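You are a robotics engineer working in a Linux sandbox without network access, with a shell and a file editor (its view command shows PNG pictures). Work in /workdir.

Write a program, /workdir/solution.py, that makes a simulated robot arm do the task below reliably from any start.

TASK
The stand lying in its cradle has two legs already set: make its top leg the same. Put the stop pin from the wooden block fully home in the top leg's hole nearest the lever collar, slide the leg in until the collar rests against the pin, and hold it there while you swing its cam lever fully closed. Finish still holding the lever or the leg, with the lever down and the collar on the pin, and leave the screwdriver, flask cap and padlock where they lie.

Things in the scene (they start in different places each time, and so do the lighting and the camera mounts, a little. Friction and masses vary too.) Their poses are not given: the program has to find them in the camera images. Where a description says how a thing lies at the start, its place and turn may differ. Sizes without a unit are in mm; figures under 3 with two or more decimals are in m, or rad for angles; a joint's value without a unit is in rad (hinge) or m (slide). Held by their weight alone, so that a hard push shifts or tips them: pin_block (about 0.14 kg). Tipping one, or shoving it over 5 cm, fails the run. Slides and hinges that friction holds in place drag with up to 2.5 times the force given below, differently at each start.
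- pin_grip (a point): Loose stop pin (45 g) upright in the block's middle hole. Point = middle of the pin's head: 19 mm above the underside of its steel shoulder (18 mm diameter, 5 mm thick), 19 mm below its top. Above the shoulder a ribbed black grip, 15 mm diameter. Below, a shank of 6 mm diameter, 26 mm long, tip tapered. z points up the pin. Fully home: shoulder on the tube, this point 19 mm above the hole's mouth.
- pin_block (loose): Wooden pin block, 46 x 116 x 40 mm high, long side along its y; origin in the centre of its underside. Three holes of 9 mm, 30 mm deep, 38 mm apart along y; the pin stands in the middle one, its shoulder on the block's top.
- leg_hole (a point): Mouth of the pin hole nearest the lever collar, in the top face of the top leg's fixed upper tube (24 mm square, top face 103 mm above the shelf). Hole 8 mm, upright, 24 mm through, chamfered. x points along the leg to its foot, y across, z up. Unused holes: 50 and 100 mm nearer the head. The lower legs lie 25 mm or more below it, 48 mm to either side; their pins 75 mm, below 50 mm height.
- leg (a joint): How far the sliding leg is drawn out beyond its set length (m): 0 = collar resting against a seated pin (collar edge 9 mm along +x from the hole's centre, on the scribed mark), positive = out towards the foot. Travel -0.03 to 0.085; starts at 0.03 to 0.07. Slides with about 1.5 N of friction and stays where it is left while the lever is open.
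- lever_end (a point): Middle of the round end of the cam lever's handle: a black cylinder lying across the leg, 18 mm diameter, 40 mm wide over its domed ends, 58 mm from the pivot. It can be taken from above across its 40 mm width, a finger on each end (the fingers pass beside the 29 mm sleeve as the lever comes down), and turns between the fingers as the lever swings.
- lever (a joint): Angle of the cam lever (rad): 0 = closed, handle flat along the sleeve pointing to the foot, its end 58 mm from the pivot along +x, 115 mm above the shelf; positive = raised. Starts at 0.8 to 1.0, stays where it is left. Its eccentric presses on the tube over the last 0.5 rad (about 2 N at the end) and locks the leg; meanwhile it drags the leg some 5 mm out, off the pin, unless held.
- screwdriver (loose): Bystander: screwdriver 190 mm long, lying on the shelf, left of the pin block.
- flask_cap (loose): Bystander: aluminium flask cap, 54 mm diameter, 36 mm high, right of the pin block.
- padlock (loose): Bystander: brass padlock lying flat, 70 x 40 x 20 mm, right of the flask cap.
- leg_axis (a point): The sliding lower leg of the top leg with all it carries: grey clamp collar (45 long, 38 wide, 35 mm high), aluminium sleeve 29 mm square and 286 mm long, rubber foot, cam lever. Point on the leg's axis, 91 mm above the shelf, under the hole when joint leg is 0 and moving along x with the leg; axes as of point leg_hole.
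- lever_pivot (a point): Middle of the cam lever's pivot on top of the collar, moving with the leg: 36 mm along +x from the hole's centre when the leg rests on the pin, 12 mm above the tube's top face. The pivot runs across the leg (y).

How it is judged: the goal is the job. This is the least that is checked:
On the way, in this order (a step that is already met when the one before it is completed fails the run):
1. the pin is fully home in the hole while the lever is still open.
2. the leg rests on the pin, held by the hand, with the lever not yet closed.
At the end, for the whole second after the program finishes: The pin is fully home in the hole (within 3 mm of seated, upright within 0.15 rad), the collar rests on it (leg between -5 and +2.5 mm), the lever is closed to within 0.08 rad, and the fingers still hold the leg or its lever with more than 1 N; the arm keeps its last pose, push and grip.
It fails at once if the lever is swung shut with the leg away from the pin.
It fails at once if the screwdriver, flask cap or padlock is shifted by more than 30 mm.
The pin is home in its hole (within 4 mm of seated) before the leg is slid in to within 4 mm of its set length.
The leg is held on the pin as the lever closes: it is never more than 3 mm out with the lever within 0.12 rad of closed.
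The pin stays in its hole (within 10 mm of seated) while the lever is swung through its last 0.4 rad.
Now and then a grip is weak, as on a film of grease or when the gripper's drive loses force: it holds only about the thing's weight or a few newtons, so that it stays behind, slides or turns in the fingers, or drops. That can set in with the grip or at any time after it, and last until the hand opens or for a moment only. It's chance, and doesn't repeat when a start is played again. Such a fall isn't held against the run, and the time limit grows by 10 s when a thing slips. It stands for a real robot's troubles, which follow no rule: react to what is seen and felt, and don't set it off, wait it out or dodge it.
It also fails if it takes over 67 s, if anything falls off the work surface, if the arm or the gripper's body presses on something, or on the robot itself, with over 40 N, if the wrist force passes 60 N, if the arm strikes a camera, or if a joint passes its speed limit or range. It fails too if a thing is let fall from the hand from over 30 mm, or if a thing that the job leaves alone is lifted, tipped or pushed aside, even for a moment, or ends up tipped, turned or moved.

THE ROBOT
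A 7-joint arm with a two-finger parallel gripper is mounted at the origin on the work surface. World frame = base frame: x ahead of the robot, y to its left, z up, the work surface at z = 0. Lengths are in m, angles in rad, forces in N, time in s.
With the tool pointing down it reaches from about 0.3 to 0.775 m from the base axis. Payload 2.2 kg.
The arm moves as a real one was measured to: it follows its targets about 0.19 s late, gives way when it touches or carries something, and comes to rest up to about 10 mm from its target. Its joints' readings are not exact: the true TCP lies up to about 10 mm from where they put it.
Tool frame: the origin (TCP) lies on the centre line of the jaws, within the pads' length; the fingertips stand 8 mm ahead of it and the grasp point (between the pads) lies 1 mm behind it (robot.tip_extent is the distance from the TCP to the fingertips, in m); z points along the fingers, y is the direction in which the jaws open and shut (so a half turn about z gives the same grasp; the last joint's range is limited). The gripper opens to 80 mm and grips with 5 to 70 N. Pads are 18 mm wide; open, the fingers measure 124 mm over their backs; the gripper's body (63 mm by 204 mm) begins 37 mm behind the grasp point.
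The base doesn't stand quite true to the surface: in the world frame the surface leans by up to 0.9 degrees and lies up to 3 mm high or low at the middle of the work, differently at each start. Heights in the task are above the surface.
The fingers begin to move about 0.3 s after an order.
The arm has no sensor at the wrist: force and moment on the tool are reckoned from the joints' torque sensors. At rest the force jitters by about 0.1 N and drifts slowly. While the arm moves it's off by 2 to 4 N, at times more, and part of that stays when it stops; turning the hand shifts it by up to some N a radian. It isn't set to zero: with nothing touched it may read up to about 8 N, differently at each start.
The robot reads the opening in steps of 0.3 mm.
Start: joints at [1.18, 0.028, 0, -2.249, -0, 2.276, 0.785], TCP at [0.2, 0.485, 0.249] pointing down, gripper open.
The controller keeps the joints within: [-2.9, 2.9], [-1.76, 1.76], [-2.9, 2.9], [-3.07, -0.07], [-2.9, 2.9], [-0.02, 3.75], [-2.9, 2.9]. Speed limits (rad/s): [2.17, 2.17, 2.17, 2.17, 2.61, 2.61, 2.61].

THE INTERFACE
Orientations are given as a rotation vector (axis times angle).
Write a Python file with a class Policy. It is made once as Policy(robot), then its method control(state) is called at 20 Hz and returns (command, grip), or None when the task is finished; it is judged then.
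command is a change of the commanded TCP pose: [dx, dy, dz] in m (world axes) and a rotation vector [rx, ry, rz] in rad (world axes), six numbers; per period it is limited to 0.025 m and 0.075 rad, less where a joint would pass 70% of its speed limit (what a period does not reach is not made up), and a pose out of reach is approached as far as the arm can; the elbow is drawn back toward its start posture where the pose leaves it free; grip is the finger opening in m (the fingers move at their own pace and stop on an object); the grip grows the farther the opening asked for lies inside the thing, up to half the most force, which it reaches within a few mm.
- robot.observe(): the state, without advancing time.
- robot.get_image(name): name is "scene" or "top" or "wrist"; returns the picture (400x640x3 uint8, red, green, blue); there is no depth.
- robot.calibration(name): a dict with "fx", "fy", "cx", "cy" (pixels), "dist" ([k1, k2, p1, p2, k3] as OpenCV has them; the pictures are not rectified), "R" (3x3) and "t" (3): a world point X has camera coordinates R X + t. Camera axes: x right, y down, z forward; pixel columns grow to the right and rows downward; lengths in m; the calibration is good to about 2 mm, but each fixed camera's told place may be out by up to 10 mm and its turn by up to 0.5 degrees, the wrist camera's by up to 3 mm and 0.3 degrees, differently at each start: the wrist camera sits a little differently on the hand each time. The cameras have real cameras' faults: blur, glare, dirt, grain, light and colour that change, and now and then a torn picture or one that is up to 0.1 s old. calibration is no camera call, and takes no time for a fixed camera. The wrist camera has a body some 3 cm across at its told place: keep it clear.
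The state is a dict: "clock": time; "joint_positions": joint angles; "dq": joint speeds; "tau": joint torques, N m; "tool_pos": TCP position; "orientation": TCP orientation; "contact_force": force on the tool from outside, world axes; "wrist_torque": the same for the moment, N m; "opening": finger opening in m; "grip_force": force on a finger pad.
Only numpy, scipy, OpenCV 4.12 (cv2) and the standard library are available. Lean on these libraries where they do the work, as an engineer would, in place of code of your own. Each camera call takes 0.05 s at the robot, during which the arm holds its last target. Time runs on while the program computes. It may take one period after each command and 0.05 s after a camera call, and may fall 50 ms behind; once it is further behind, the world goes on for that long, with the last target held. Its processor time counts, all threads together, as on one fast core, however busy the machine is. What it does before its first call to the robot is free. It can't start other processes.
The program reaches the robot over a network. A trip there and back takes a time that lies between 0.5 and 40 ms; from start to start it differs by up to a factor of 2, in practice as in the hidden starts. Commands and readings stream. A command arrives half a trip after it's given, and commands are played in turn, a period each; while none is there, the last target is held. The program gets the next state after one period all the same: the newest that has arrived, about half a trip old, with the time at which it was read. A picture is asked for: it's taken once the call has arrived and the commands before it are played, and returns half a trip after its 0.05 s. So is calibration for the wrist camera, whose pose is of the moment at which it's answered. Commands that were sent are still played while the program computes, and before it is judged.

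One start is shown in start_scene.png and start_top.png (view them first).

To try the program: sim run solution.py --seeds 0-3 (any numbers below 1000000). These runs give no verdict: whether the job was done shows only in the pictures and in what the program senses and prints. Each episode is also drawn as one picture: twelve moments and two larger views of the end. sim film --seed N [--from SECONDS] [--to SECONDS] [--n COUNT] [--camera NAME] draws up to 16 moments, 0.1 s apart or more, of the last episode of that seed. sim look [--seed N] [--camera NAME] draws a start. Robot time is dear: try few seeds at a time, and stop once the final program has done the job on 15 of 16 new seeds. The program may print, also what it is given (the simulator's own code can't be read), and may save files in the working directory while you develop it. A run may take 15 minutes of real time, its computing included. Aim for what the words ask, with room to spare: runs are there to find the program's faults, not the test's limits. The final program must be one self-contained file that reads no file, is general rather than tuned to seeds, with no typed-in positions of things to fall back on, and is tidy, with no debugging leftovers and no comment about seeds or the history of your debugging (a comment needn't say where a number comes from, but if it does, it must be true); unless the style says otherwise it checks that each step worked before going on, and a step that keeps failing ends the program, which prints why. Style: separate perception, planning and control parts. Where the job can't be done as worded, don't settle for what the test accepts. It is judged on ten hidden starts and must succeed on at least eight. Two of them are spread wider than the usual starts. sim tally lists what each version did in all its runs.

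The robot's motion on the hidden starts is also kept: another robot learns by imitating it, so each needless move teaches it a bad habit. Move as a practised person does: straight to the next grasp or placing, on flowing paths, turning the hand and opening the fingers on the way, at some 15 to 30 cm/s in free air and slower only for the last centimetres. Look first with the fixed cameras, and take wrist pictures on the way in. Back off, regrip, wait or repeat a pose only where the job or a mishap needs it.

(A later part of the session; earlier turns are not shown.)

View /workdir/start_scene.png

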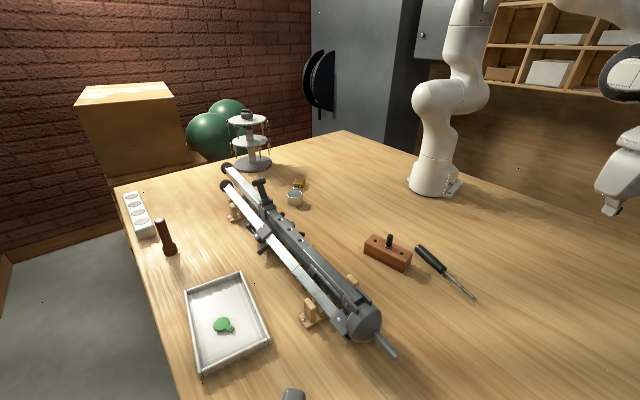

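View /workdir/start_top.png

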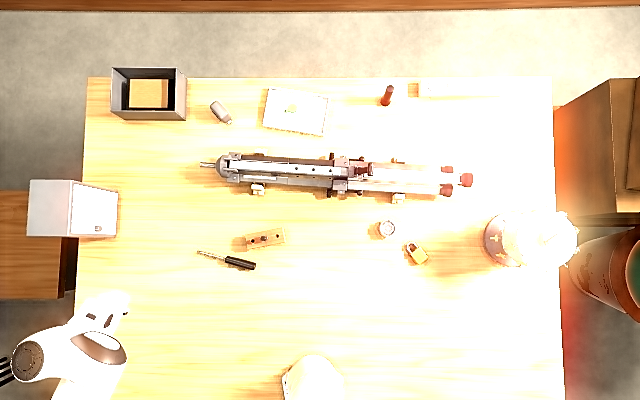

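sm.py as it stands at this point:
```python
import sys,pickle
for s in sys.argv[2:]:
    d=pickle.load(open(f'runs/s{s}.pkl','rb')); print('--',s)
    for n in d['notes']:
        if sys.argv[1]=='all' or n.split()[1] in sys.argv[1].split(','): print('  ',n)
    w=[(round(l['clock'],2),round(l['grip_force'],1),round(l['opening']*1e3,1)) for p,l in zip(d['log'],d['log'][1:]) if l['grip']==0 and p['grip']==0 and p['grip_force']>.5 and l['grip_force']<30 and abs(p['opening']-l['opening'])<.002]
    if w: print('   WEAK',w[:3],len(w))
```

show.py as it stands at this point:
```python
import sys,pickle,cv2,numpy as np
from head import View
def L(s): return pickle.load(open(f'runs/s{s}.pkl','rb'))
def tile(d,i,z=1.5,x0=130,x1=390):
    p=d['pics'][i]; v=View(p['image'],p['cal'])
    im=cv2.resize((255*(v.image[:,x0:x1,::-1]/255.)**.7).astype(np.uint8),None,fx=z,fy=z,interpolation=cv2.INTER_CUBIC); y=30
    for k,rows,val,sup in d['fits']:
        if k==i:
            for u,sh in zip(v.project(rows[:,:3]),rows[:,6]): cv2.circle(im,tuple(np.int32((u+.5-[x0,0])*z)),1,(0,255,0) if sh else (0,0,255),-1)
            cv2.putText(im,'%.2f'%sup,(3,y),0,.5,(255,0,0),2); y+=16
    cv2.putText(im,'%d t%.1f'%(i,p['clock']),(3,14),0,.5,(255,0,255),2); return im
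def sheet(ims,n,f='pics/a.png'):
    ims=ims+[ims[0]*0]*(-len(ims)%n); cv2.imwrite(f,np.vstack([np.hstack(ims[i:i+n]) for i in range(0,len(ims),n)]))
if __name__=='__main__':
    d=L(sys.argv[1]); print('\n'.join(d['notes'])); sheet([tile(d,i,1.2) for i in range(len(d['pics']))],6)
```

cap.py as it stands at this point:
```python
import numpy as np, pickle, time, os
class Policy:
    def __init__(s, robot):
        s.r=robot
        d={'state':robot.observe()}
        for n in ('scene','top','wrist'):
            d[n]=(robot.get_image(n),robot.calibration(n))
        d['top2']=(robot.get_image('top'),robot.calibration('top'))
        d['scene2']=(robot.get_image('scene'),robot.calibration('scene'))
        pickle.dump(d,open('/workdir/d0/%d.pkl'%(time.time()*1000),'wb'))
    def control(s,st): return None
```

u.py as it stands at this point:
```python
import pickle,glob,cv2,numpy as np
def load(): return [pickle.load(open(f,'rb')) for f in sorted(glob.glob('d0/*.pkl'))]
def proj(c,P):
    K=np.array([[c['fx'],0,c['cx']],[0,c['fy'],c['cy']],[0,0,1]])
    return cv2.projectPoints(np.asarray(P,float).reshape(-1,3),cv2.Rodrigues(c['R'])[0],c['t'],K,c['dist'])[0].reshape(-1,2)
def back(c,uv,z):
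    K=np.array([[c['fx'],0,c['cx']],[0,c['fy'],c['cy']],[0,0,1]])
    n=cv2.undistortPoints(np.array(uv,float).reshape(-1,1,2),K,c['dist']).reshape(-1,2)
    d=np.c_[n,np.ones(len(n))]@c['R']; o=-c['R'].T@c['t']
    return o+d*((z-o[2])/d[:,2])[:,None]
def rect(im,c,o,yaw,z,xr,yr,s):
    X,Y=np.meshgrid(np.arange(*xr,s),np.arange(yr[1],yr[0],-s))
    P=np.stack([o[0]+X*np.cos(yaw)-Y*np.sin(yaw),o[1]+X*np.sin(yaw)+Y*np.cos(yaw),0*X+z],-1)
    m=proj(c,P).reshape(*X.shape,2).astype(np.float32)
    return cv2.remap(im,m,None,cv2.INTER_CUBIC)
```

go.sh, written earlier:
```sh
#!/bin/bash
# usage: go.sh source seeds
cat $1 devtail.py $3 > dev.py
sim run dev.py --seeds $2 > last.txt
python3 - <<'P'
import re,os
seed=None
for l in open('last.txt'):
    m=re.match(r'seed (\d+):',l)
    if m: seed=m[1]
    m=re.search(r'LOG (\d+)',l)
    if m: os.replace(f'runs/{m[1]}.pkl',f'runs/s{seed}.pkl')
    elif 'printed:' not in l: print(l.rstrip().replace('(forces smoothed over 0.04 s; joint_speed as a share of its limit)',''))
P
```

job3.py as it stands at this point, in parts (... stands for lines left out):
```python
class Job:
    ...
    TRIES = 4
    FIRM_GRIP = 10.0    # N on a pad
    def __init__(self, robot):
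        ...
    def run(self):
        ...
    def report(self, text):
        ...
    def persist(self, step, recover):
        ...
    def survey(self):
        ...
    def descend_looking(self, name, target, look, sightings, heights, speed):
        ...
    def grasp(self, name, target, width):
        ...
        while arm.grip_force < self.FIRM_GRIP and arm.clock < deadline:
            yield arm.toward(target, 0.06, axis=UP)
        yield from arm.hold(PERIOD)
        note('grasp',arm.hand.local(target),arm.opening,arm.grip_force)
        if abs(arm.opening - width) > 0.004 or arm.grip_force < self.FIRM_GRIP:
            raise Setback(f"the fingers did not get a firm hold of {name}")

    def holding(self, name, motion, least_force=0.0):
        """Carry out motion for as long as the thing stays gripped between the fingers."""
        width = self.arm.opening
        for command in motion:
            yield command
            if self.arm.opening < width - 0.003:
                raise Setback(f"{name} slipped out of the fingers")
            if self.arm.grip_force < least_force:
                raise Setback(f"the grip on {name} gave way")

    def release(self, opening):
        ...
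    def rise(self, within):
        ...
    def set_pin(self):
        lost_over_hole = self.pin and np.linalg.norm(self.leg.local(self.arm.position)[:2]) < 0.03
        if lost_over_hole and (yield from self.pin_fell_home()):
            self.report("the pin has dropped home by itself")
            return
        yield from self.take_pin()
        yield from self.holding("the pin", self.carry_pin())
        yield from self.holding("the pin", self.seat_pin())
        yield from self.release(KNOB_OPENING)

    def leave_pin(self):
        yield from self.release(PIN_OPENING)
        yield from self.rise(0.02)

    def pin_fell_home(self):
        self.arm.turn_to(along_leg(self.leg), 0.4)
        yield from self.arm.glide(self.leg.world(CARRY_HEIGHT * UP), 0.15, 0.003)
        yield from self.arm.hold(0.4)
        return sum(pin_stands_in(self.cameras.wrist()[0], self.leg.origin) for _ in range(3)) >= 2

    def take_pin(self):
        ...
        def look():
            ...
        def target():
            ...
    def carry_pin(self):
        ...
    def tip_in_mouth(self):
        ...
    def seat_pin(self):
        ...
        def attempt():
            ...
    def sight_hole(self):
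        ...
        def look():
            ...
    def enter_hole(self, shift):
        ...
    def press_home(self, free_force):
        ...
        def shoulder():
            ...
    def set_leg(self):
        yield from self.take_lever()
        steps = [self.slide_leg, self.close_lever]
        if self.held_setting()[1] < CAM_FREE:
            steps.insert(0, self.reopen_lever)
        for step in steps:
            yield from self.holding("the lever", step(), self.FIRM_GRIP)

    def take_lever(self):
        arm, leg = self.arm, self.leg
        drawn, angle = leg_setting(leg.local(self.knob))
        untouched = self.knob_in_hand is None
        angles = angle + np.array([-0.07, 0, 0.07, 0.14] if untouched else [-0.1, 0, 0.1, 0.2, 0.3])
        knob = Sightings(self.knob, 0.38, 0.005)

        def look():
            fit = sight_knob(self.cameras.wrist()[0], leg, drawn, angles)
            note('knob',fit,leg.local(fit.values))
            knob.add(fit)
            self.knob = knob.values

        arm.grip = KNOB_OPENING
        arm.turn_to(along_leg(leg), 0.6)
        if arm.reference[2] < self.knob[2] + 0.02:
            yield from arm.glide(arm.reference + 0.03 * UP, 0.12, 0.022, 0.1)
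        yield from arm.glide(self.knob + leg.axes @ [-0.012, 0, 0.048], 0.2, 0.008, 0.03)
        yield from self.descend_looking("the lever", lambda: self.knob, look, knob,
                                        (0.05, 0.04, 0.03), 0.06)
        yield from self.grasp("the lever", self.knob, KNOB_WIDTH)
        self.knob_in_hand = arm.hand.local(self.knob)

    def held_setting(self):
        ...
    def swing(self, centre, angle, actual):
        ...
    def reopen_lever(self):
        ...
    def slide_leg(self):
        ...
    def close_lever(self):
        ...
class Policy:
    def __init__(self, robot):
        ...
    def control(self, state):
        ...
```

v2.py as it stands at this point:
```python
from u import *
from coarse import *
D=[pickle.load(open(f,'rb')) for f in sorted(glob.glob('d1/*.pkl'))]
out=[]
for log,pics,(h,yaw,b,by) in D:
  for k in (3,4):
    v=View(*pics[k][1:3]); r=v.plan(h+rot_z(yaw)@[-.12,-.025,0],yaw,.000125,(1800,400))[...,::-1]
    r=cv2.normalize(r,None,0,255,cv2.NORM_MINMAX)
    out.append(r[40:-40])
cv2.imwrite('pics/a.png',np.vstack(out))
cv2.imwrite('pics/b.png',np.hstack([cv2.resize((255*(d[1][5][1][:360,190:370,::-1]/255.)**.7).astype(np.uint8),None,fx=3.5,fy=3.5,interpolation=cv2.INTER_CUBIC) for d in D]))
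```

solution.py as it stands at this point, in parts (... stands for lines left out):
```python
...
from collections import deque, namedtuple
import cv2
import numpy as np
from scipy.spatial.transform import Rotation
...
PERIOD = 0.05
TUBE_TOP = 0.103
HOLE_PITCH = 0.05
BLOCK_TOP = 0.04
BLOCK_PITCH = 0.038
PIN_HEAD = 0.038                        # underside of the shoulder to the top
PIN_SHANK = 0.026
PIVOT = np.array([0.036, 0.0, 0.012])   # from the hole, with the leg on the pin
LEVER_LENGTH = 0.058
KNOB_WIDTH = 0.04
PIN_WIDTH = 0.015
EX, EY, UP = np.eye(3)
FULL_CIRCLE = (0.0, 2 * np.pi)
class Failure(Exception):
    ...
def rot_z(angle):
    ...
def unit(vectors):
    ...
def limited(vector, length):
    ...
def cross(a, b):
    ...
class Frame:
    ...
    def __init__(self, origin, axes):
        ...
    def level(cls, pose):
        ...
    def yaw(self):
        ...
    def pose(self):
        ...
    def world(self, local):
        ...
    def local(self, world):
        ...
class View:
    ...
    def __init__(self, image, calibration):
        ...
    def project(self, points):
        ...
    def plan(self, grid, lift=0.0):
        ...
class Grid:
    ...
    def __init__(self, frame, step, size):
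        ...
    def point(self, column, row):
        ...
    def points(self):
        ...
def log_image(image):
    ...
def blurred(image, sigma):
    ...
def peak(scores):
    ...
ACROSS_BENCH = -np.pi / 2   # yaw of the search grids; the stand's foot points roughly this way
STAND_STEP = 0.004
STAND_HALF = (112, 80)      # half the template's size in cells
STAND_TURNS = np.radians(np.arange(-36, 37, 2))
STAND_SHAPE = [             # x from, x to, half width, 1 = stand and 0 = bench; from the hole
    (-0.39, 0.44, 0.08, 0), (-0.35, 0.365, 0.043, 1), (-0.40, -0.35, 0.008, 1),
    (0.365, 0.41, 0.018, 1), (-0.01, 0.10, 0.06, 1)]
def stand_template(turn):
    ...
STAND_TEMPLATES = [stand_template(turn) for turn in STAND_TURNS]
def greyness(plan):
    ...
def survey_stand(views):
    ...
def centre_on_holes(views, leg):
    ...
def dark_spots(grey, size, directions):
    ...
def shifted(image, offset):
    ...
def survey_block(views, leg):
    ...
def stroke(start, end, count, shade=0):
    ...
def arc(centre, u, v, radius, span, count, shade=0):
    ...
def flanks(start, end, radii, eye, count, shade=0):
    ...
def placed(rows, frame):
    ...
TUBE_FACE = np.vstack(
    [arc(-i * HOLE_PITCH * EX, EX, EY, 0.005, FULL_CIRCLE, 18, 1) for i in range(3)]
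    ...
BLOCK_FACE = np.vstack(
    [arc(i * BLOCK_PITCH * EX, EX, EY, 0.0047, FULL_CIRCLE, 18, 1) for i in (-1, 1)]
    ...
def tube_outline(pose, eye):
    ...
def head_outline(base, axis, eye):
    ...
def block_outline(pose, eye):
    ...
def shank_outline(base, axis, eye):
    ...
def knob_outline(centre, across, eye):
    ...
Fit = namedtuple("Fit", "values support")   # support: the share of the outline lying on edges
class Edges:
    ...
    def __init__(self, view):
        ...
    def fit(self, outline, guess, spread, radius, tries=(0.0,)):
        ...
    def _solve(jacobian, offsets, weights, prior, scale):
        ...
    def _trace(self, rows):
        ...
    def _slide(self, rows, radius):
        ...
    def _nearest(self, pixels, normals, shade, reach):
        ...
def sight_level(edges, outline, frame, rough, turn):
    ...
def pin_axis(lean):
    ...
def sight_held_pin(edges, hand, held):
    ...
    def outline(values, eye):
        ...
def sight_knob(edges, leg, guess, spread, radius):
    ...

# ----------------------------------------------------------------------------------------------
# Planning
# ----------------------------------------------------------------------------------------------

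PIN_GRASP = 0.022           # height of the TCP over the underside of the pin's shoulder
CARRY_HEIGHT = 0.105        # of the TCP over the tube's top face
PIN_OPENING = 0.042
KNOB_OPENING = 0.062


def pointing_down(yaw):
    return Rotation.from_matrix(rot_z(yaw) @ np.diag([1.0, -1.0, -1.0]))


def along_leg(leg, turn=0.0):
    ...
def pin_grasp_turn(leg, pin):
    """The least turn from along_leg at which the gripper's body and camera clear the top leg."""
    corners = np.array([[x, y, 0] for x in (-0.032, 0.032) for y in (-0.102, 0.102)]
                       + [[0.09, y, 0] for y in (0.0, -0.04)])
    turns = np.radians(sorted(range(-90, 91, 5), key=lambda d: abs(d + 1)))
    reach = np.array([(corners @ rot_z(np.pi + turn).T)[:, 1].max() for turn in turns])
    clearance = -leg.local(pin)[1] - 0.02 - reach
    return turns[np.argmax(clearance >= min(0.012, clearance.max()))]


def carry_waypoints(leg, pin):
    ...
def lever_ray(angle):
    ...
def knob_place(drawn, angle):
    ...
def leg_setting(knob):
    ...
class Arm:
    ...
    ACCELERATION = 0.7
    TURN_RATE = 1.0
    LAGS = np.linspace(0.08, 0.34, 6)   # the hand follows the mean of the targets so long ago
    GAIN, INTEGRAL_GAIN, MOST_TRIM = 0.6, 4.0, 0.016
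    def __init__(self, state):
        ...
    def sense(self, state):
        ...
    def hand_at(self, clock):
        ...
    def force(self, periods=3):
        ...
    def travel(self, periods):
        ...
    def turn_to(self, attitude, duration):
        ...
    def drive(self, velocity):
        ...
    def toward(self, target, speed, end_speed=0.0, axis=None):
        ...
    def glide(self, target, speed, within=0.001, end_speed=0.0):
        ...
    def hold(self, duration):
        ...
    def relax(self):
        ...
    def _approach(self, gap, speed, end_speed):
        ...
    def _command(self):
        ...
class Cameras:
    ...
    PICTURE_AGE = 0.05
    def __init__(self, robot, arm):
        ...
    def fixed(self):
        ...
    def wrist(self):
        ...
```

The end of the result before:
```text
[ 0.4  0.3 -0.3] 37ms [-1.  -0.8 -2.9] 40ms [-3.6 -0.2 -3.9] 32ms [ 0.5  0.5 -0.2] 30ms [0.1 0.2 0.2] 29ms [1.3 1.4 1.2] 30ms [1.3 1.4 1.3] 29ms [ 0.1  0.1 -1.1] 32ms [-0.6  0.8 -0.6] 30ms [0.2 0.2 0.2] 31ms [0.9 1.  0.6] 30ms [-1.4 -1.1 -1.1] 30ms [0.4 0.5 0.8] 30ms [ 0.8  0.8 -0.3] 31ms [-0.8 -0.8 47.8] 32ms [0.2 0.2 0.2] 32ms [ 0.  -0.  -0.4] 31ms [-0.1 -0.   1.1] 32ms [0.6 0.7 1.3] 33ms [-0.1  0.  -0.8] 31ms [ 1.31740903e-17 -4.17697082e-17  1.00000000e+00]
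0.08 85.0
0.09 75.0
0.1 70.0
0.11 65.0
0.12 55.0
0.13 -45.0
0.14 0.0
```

```bash
cd /workdir; sed -i 's/min(0.012, clearance.max())/min(0.016, clearance.max())/' head.py; cat head.py job3.py > v3s.py
cat > fault_tail.py <<'E'
_P2=Policy
class Policy(_P2):
    t0=None
    def control(self,state):
        c=super().control(state); j=self.job; a=j.arm
        if c is None: return c
        txt=' '.join(_L['notes']); go=False
        if FAULT=='behind': go,w,T=j.pin is None and a.grip==0 and a.opening<.025,.018,.9
        if FAULT=='hole': go,w,T='tube' in txt and a.position[2]-j.tip_in_mouth()[2]<.004,.018,.25
        if FAULT=='air': go,w,T='held' in txt,.02,.5
        if FAULT=='slide': go,w,T='slide' in txt,.043,.5
        if FAULT=='swing': go,w,T='onpin' in txt and leg_setting(j.leg.local(j.knob))[1]<.55,.043,.3
        if FAULT=='miss':
            if self.t0 is None and txt.count('tube')>=3: self.t0=-9; j.leg=Frame(j.leg.world([-.008,0,0]),j.leg.axes)
            return c
        if go and self.t0 is None: self.t0=a.clock; print('inject',FAULT,a.clock)
        if self.t0 is not None and a.clock<self.t0+T and a.grip==0: return c[0],w
        return c
E
i=23; for f in behind hole miss slide swing air; do (echo "FAULT='$f'"; cat fault_tail.py) > ft.py; echo "=== $f"; ./go.sh v3s.py $i ft.py | grep -v '1 run'; i=$((i+1)); done; python3 sm.py grasp,pin_seen,enter,seat,slide,onpin,closed,Traceback {23..28}
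```

```text
=== behind
seed 23: ran (20.41 s, 0.15 s of it while the program computed)
  peaks : {'wrist_N': 18.02, 'joint_speed': 0.38}
    inject behind 4.3
      5.7 s: the pin slipped out of the fingers; trying again
     12.7 s: the pin is home
     17.2 s: the leg rests on the pin
     19.1 s: the lever is closed, at -0.03 rad; the hand kept to its arc within 0.1 mm and grips with 35 N
seed 23 drawn, picture: /workdir/pics/film_76_23.png
=== hole
seed 24: ran (17.07 s, 0.33 s of it while the program computed)
  peaks : {'wrist_N': 16.3, 'joint_speed': 0.35}
    inject hole 8.4667
      9.3 s: the pin is home
     13.7 s: the leg rests on the pin
     15.7 s: the lever is closed, at -0.05 rad; the hand kept to its arc within 0.1 mm and grips with 35 N
seed 24 drawn, picture: /workdir/pics/film_77_24.png
=== miss
seed 25: ran (18.89 s, 0.14 s of it while the program computed)
  peaks : {'wrist_N': 19.09, 'joint_speed': 0.64}
      8.5 s: the pin did not go home; trying again
     11.4 s: the pin is home
     15.7 s: the leg rests on the pin
     17.6 s: the lever is closed, at -0.03 rad; the hand kept to its arc within 0.0 mm and grips with 35 N
seed 25 drawn, picture: /workdir/pics/film_78_25.png
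=== slide
seed 26: ran (24.65 s, 0.23 s of it while the program computed)
  peaks : {'wrist_N': 16.29, 'joint_speed': 0.35}
      5.2 s: the pin slipped out of the fingers; trying again
     13.7 s: the pin is home
    inject slide 16.8167
     17.2 s: the grip on the lever gave way; trying again
     21.4 s: the leg rests on the pin
     23.3 s: the lever is closed, at -0.03 rad; the hand kept to its arc within 0.1 mm and grips with 35 N
seed 26 drawn, picture: /workdir/pics/film_79_26.png
=== swing
seed 27: ran (21.63 s, 0.23 s of it while the program computed)
  peaks : {'wrist_N': 17.35, 'joint_speed': 0.4}
      8.5 s: the pin is home
     13.2 s: the leg rests on the pin
    inject swing 14.1583
     14.5 s: the grip on the lever gave way; trying again
     18.8 s: the leg rests on the pin
     20.3 s: the lever is closed, at -0.04 rad; the hand kept to its arc within 0.1 mm and grips with 35 N
seed 27 drawn, picture: /workdir/pics/film_80_27.png
=== air
seed 28: ran (9.47 s, 0.15 s of it while the program computed)
  peaks : {'wrist_N': 3.03, 'joint_speed': 0.48}
    inject air 5.0917
      6.1 s: the pin slipped out of the fingers; trying again
      8.2 s: stopped: the pin has fallen: it stands neither in its block nor in the leg
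seed 28 drawn, picture: /workdir/pics/film_81_28.png
-- 23
   3.10 pin_seen [np.True_, np.True_, np.True_]
   4.45 grasp [-0.     -0.0005 -0.0018] 0.0142 34.9922
   7.11 pin_seen [np.True_, np.True_, np.True_]
   8.51 grasp [-0.0001  0.0005  0.0008] 0.0142 35.0
   11.73 enter [-0.0004 -0.0003 -0.0043] [ 0.5637  0.5257 -0.2189]
   12.66 seat [-0.0006  0.      0.0021] [0.0017 0.0006 0.0231 0.0045] 0.6928 [-3.4574  1.9967  5.4367]
   15.73 grasp [ 0.0007  0.0011 -0.0003] 0.0382 35.0
   15.73 slide [0.0574 0.9625]
   17.18 onpin [-0.0012  1.0154] 6.3173 0.0154
   18.88 closed -0.0297 -0.2596 [ 0.0361 -0.0035  0.0114] 0.0001 [-0.0007 -0.0361]
   WEAK [(4.65, 1.6, 15.0), (4.7, 0.0, 16.9)] 2
-- 24
   3.51 pin_seen [np.True_, np.True_, np.True_]
   4.96 grasp [-0.0001 -0.0004 -0.0014] 0.0142 34.8033
   8.67 enter [-0.0002  0.0001 -0.0059] [ 0.5959 -0.2988 -0.3253]
   9.29 seat [-0.0004  0.0005 -0.    ] [ 0.0007 -0.0022  0.0249 -0.0325] 0.6385 [-2.2583 -0.9599  7.6562]
   12.39 grasp [ 0.0006 -0.0005  0.0007] 0.0382 35.0
   12.39 slide [0.0537 0.9863]
   13.74 onpin [0.0006 1.045 ] 5.1708 0.015
   15.54 closed -0.0473 -0.305 [ 0.0318 -0.0008  0.0162] 0.0001 [-0.0049  0.0131]
   WEAK [(8.82, 8.8, 14.7), (8.87, 0.0, 16.7)] 2
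-- 25
   3.12 pin_seen [np.True_, np.True_, np.True_]
   4.52 grasp [ 0.0008 -0.0004 -0.002 ] 0.0142 34.9836
   7.89 enter [-0.0002  0.0034  0.0022] [-0.1583  0.7622  6.0901]
   8.47 seat [-0.0008  0.0076  0.0276] [ 0.0008 -0.0009  0.0201  0.0218] 0.695 [-2.9592  1.328  16.6577]
   10.62 enter [-0.0002 -0.     -0.0054] [-0.6517 -0.0321 -1.2024]
   11.36 seat [-0.0007  0.0013  0.0024] [ 0.0007 -0.001   0.0202  0.0229] 0.6649 [-2.9189  1.6664  5.0938]
   14.56 grasp [-0.0004 -0.0014  0.0004] 0.0382 35.0008
   14.56 slide [0.0324 0.9088]
   15.71 onpin [0.0004 0.9592] 7.3208 0.0181
   17.36 closed -0.0313 -0.2783 [0.0328 0.0008 0.0148] 0.0 [-0.0028  0.0099]
-- 26
   3.28 pin_seen [np.True_, np.True_, np.True_]
   4.68 grasp [ 0.0002 -0.0005 -0.0007] 0.0142 34.995
   7.63 pin_seen [np.True_, np.True_, np.True_]
   9.08 grasp [-0.     -0.0006 -0.0003] 0.0142 34.8999
   12.98 enter [-0.0002  0.0003 -0.0042] [-0.9808 -0.5756  0.2653]
   13.72 seat [-0.0012  0.001   0.0025] [0.0022 0.0006 0.0223 0.0032] 0.3651 [-2.2718  0.0389  5.0085]
   16.82 grasp [0.0015 0.0004 0.0013] 0.0382 34.9995
   16.82 slide [0.0647 0.9882]
   19.92 grasp [0.0001 0.0004 0.001 ] 0.0382 35.0007
   19.92 slide [0.0624 0.9865]
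   21.42 onpin [0.0002 1.0153] 6.5582 0.0169
   23.12 closed -0.0303 -0.2597 [ 0.0328 -0.0011  0.0153] 0.0001 [-0.0033  0.0091]
   WEAK [(4.83, 6.2, 14.7), (4.88, 2.9, 14.7), (4.93, 2.6, 14.7)] 9
-- 27
   3.17 pin_seen [np.True_, np.True_, np.True_]
   4.52 grasp [-0.0005  0.0009 -0.0006] 0.0142 34.9986
   7.83 enter [-0.0009 -0.0012 -0.004 ] [ 0.7672  0.161  -0.3981]
   8.51 seat [-0.0012 -0.0004  0.001 ] [-0.0002  0.0017  0.0218 -0.025 ] 0.6176 [-1.3292 -2.5621  5.3749]
   11.56 grasp [ 0.0022  0.0026 -0.0002] 0.0382 35.0
   11.56 slide [0.0687 0.9713]
   13.16 onpin [0.0004 1.0593] 6.9217 0.0184
   17.26 grasp [ 0.0009  0.0022 -0.0012] 0.0382 35.0
   18.01 slide [-0.0001  0.5937]
   18.76 onpin [-0.0001  0.6924] 5.3181 0.019
   20.11 closed -0.0426 -0.3201 [ 0.0332 -0.0046  0.0156] 0.0001 [-0.0038  0.0408]
-- 28
   2.91 pin_seen [np.True_, np.True_, np.True_]
   4.31 grasp [-0.0008 -0.0006 -0.0013] 0.0142 34.9091
   8.16 pin_seen [np.False_, np.False_]
   WEAK [(5.44, 9.4, 14.7)] 1
```

```bash
cd /workdir; python3 - <<'E'
s=open('job3.py').read()
def sub(a,b):
    global s
    assert a in s,a
    s=s.replace(a,b)
sub('''    def holding(self, name, motion, least_force=0.0):
        """Carry out motion for as long as the thing stays gripped between the fingers."""''','''    def holding(self, name, motion, can_regrip=lambda: False):
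        """Carry out motion for as long as the thing stays between the fingers.

        Where can_regrip() says that it is safe to let go, a grip that turns weak ends it too.
        """''')
sub("if self.arm.grip_force < least_force:","if self.arm.grip_force < self.FIRM_GRIP and can_regrip():")
sub("step(), self.FIRM_GRIP)","step(), lambda: True)")
sub('''self.carry_pin())''','''self.carry_pin(), self.pin_still_in_block)''')
sub('''    def pin_fell_home(self):''','''    def pin_still_in_block(self):
        return self.block.local(self.arm.position)[2] < PIN_GRASP + 0.012

    def pin_fell_home(self):''')
sub('self.grasp("the lever", self.knob, KNOB_WIDTH)','self.grasp("the lever", self.knob - 0.002 * UP, KNOB_WIDTH)')
open('job3.py','w').write(s)
s=open('head.py').read()
sub("    reach = np.array([(corners","    turns = turns[leg.yaw + np.pi + turns - np.arctan2(pin[1], pin[0]) < MOST_HAND_YAW]\n    reach = np.array([(corners")
sub("PIN_OPENING = 0.042\n","MOST_HAND_YAW = 3.45        # from the outward direction; keeps the last joint within its range\nPIN_OPENING = 0.042\n")
open('head.py','w').write(s)
E
cat head.py job3.py > v3s.py; sed -i "s/a.position\[2\]-j.tip_in_mouth()\[2\]<.004,.018,.25/a.position[2]-j.tip_in_mouth()[2]<.02,.018,.25/" fault_tail.py
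i=29; for f in behind hole; do (echo "FAULT='$f'"; cat fault_tail.py) > ft.py; echo "=== $f"; ./go.sh v3s.py $i ft.py | grep -v '1 run'; i=$((i+1)); done;python3 sm.py grasp,pin_seen,enter,seat,slide,onpin,closed,Traceback 29 30; python3 show.py 30 >/dev/null
sim run cap.py --seeds 500-547 | grep -c ran
cat > tc2.py <<'E'
from u import load
from head import *
D=load(); out=[]
for i,d in enumerate(D[48:],48):
    V=[View(*d[n]) for n in ('top','scene')]
    leg=survey_stand(V); b=survey_block(V,leg); ims=[]
    for v in V:
        im=cv2.resize(v.image[...,::-1],None,fx=1.6,fy=1.6)
        P=[leg.world([x,0,0]) for x in (0,-.05,-.1)]+[b.world([x,0,0]) for x in (-.038,0,.038)]
        for u in v.project(np.array(P)): cv2.circle(im,tuple(np.int32((u+.5)*1.6)),2,(0,255,0),-1)
        c=v.project((leg.origin+b.origin)/2)*1.6; ims.append(cv2.getRectSubPix(im,(240,165),(float(c[0]),float(c[1]))))
    cv2.putText(ims[0],str(i),(5,20),0,.7,(0,0,255),2); out.append(np.hstack(ims))
    print(i,np.round(leg.origin[:2],2),round(np.degrees(leg.yaw)+90),np.round(leg.local(b.origin)[:2],3),end=' | ')
cv2.imwrite('pics/b.png',np.vstack([np.hstack(out[j*4:j*4+4]) for j in range(12)]))
E
python3 tc2.py
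```

View /workdir/pics/a.png

View /workdir/pics/b.png

```text
=== behind
seed 29: ran (23.25 s, 0.35 s of it while the program computed)
  peaks : {'wrist_N': 17.43, 'joint_speed': 0.36}
    inject behind 4.4833
      4.9 s: the grip on the pin gave way; trying again
     12.8 s: the pin did not go home; trying again
     15.6 s: the pin is home
     20.2 s: the leg rests on the pin
     21.9 s: the lever is closed, at -0.02 rad; the hand kept to its arc within 0.1 mm and grips with 35 N
seed 29 drawn, picture: /workdir/pics/film_82_29.png
=== hole
seed 30: ran (25.82 s, 0.38 s of it while the program computed)
  peaks : {'wrist_N': 19.54, 'joint_speed': 0.47}
      4.9 s: the grip on the pin gave way; trying again
    inject hole 11.3
     12.7 s: the pin did not go home; trying again
     15.5 s: the pin did not go home; trying again
     17.2 s: the pin slipped out of the fingers; trying again
     18.9 s: the pin has dropped home by itself
     22.6 s: the leg rests on the pin
     24.5 s: the lever is closed, at -0.03 rad; the hand kept to its arc within 0.1 mm and grips with 35 N
seed 30 drawn, picture: /workdir/pics/film_83_30.png
-- 29
   3.23 pin_seen [np.True_, np.True_, np.True_]
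   4.63 grasp [-0.0002 -0.0003 -0.0011] 0.0142 34.9977
   7.33 pin_seen [np.True_, np.True_, np.True_]
   8.72 grasp [-0.0002 -0.0004 -0.0004] 0.0142 34.9545
   12.03 enter [-0.0007  0.0001 -0.0048] [-0.678   0.8129 -0.2264]
   12.78 seat [-0.0002  0.001   0.0091] [0.0002 0.0006 0.0157 0.0102] 0.642 [-4.7383  1.06    5.6549]
   14.98 enter [-0.0005  0.0004 -0.0054] [-0.4294  1.5515 -0.556 ]
   15.62 seat [-0.0007  0.0007  0.0016] [ 0.0005  0.0006  0.024  -0.0243] 0.6081 [-1.5643  1.8867  3.4774]
   18.91 grasp [-0.0004  0.0011 -0.0009] 0.0382 34.9997
   18.91 slide [0.0374 0.8629]
   20.16 onpin [-0.0003  0.8993] 7.3178 0.0187
   21.71 closed -0.0219 -0.2632 [ 0.0334 -0.0034  0.0107] 0.0001 [-0.0022  0.0057]
   WEAK [(4.83, 20.0, 14.2)] 1
-- 30
   3.37 pin_seen [np.True_, np.True_, np.True_]
   4.72 grasp [-0.0009 -0.0003 -0.001 ] 0.0142 34.9564
   7.40 pin_seen [np.True_, np.True_, np.True_]
   8.75 grasp [0.0009 0.0004 0.0008] 0.0142 34.9232
   11.95 enter [ 0.0002  0.0006 -0.0049] [-2.5795  0.6041  5.2701]
   12.73 seat [-0.0009  0.0018  0.0203] [0.0009 0.0009 0.0254 0.0275] 0.6141 [-7.9926 -0.2727 15.1827]
   14.77 enter [-0.0001  0.0009 -0.0053] [0.9229 1.8367 1.2516]
   15.50 seat [-0.001   0.002   0.0194] [0.0015 0.001  0.0263 0.0329] 0.6292 [-6.1111  1.8446 16.1827]
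   21.15 grasp [ 0.0018  0.0009 -0.0001] 0.0382 35.0001
   21.15 slide [0.0644 1.0177]
   22.55 onpin [0.0004 1.0377] 6.624 0.015
   24.30 closed -0.0304 -0.2748 [ 0.0359 -0.0015  0.0112] 0.0001 [-0.0018 -0.0079]
   WEAK [(4.87, 26.2, 14.2), (11.65, 2.1, 15.0), (11.7, 0.0, 16.9)] 5
48
48 [0.65 0.1 ] 0 [ 0.071 -0.126] | 49 [0.7  0.13] -2 [-0.042 -0.169] | 50 [0.63 0.  ] -2 [-0.082 -0.117] | 51 [ 0.66 -0.07] 0 [-0.136 -0.139] | 52 [0.63 0.11] 6 [ 0.014 -0.184] | 53 [0.63 0.05] 14 [ 0.127 -0.113] | 54 [0.62 0.07] -4 [ 0.165 -0.195] | 55 [0.55 0.1 ] 2 [ 0.152 -0.139] | 56 [0.65 0.08] -10 [ 0.159 -0.153] | 57 [0.63 0.03] 2 [ 0.086 -0.129] | 58 [0.61 0.17] -2 [ 0.112 -0.154] | 59 [0.68 0.04] 10 [ 0.205 -0.214] | 60 [0.67 0.04] -8 [-0.021 -0.265] | 61 [0.7 0.1] -4 [-0.011 -0.154] | 62 [0.7  0.01] -4 [ 0.013 -0.175] | 63 [0.54 0.08] 12 [ 0.161 -0.147] | 64 [0.59 0.17] -2 [ 0.236 -0.145] | 65 [0.69 0.11] 8 [ 0.008 -0.139] | 66 [0.59 0.05] -10 [ 0.121 -0.118] | 67 [ 0.7 -0.1] -2 [-0.049 -0.146] | 68 [0.68 0.16] -6 [ 0.136 -0.178] | 69 [ 0.7  -0.06] -12 [ 0.053 -0.175] | 70 [0.65 0.06] -8 [ 0.068 -0.21 ] | 71 [0.68 0.2 ] 2 [ 0.216 -0.198] | 72 [ 0.63 -0.03] -6 [ 0.032 -0.179] | 73 [ 0.68 -0.07] -12 [-0.12  -0.174] | 74 [0.59 0.09] 10 [ 0.059 -0.135] | 75 [0.67 0.06] 0 [-0.003 -0.182] | 76 [ 0.71 -0.03] -8 [-0.094 -0.297] | 77 [0.62 0.09] 2 [ 0.228 -0.153] | 78 [0.62 0.  ] -6 [ 0.01  -0.197] | 79 [0.68 0.04] 6 [ 0.051 -0.154] | 80 [0.67 0.07] 10 [-0.055 -0.133] | 81 [0.67 0.06] 14 [ 0.113 -0.274] | 82 [0.55 0.05] -4 [ 0.18  -0.133] | 83 [0.66 0.1 ] 4 [ 0.286 -0.146] | 84 [0.69 0.06] 8 [-0.006 -0.15 ] | 85 [0.69 0.15] 0 [ 0.249 -0.158] | 86 [0.64 0.1 ] -14 [ 0.156 -0.186] | 87 [0.66 0.04] -6 [ 0.08  -0.118] | 88 [0.66 0.03] 14 [-0.061 -0.133] | 89 [0.68 0.14] 0 [ 0.176 -0.175] | 90 [0.65 0.03] -12 [-0.046 -0.169] | 91 [0.62 0.21] -2 [ 0.344 -0.171] | 92 [0.69 0.11] 0 [ 0.056 -0.138] | 93 [0.67 0.03] -4 [ 0.124 -0.208] | 94 [0.57 0.21] 14 [-0.08  -0.102] | 95 [0.53 0.19] 0 [ 0.342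 -0.132] |
```

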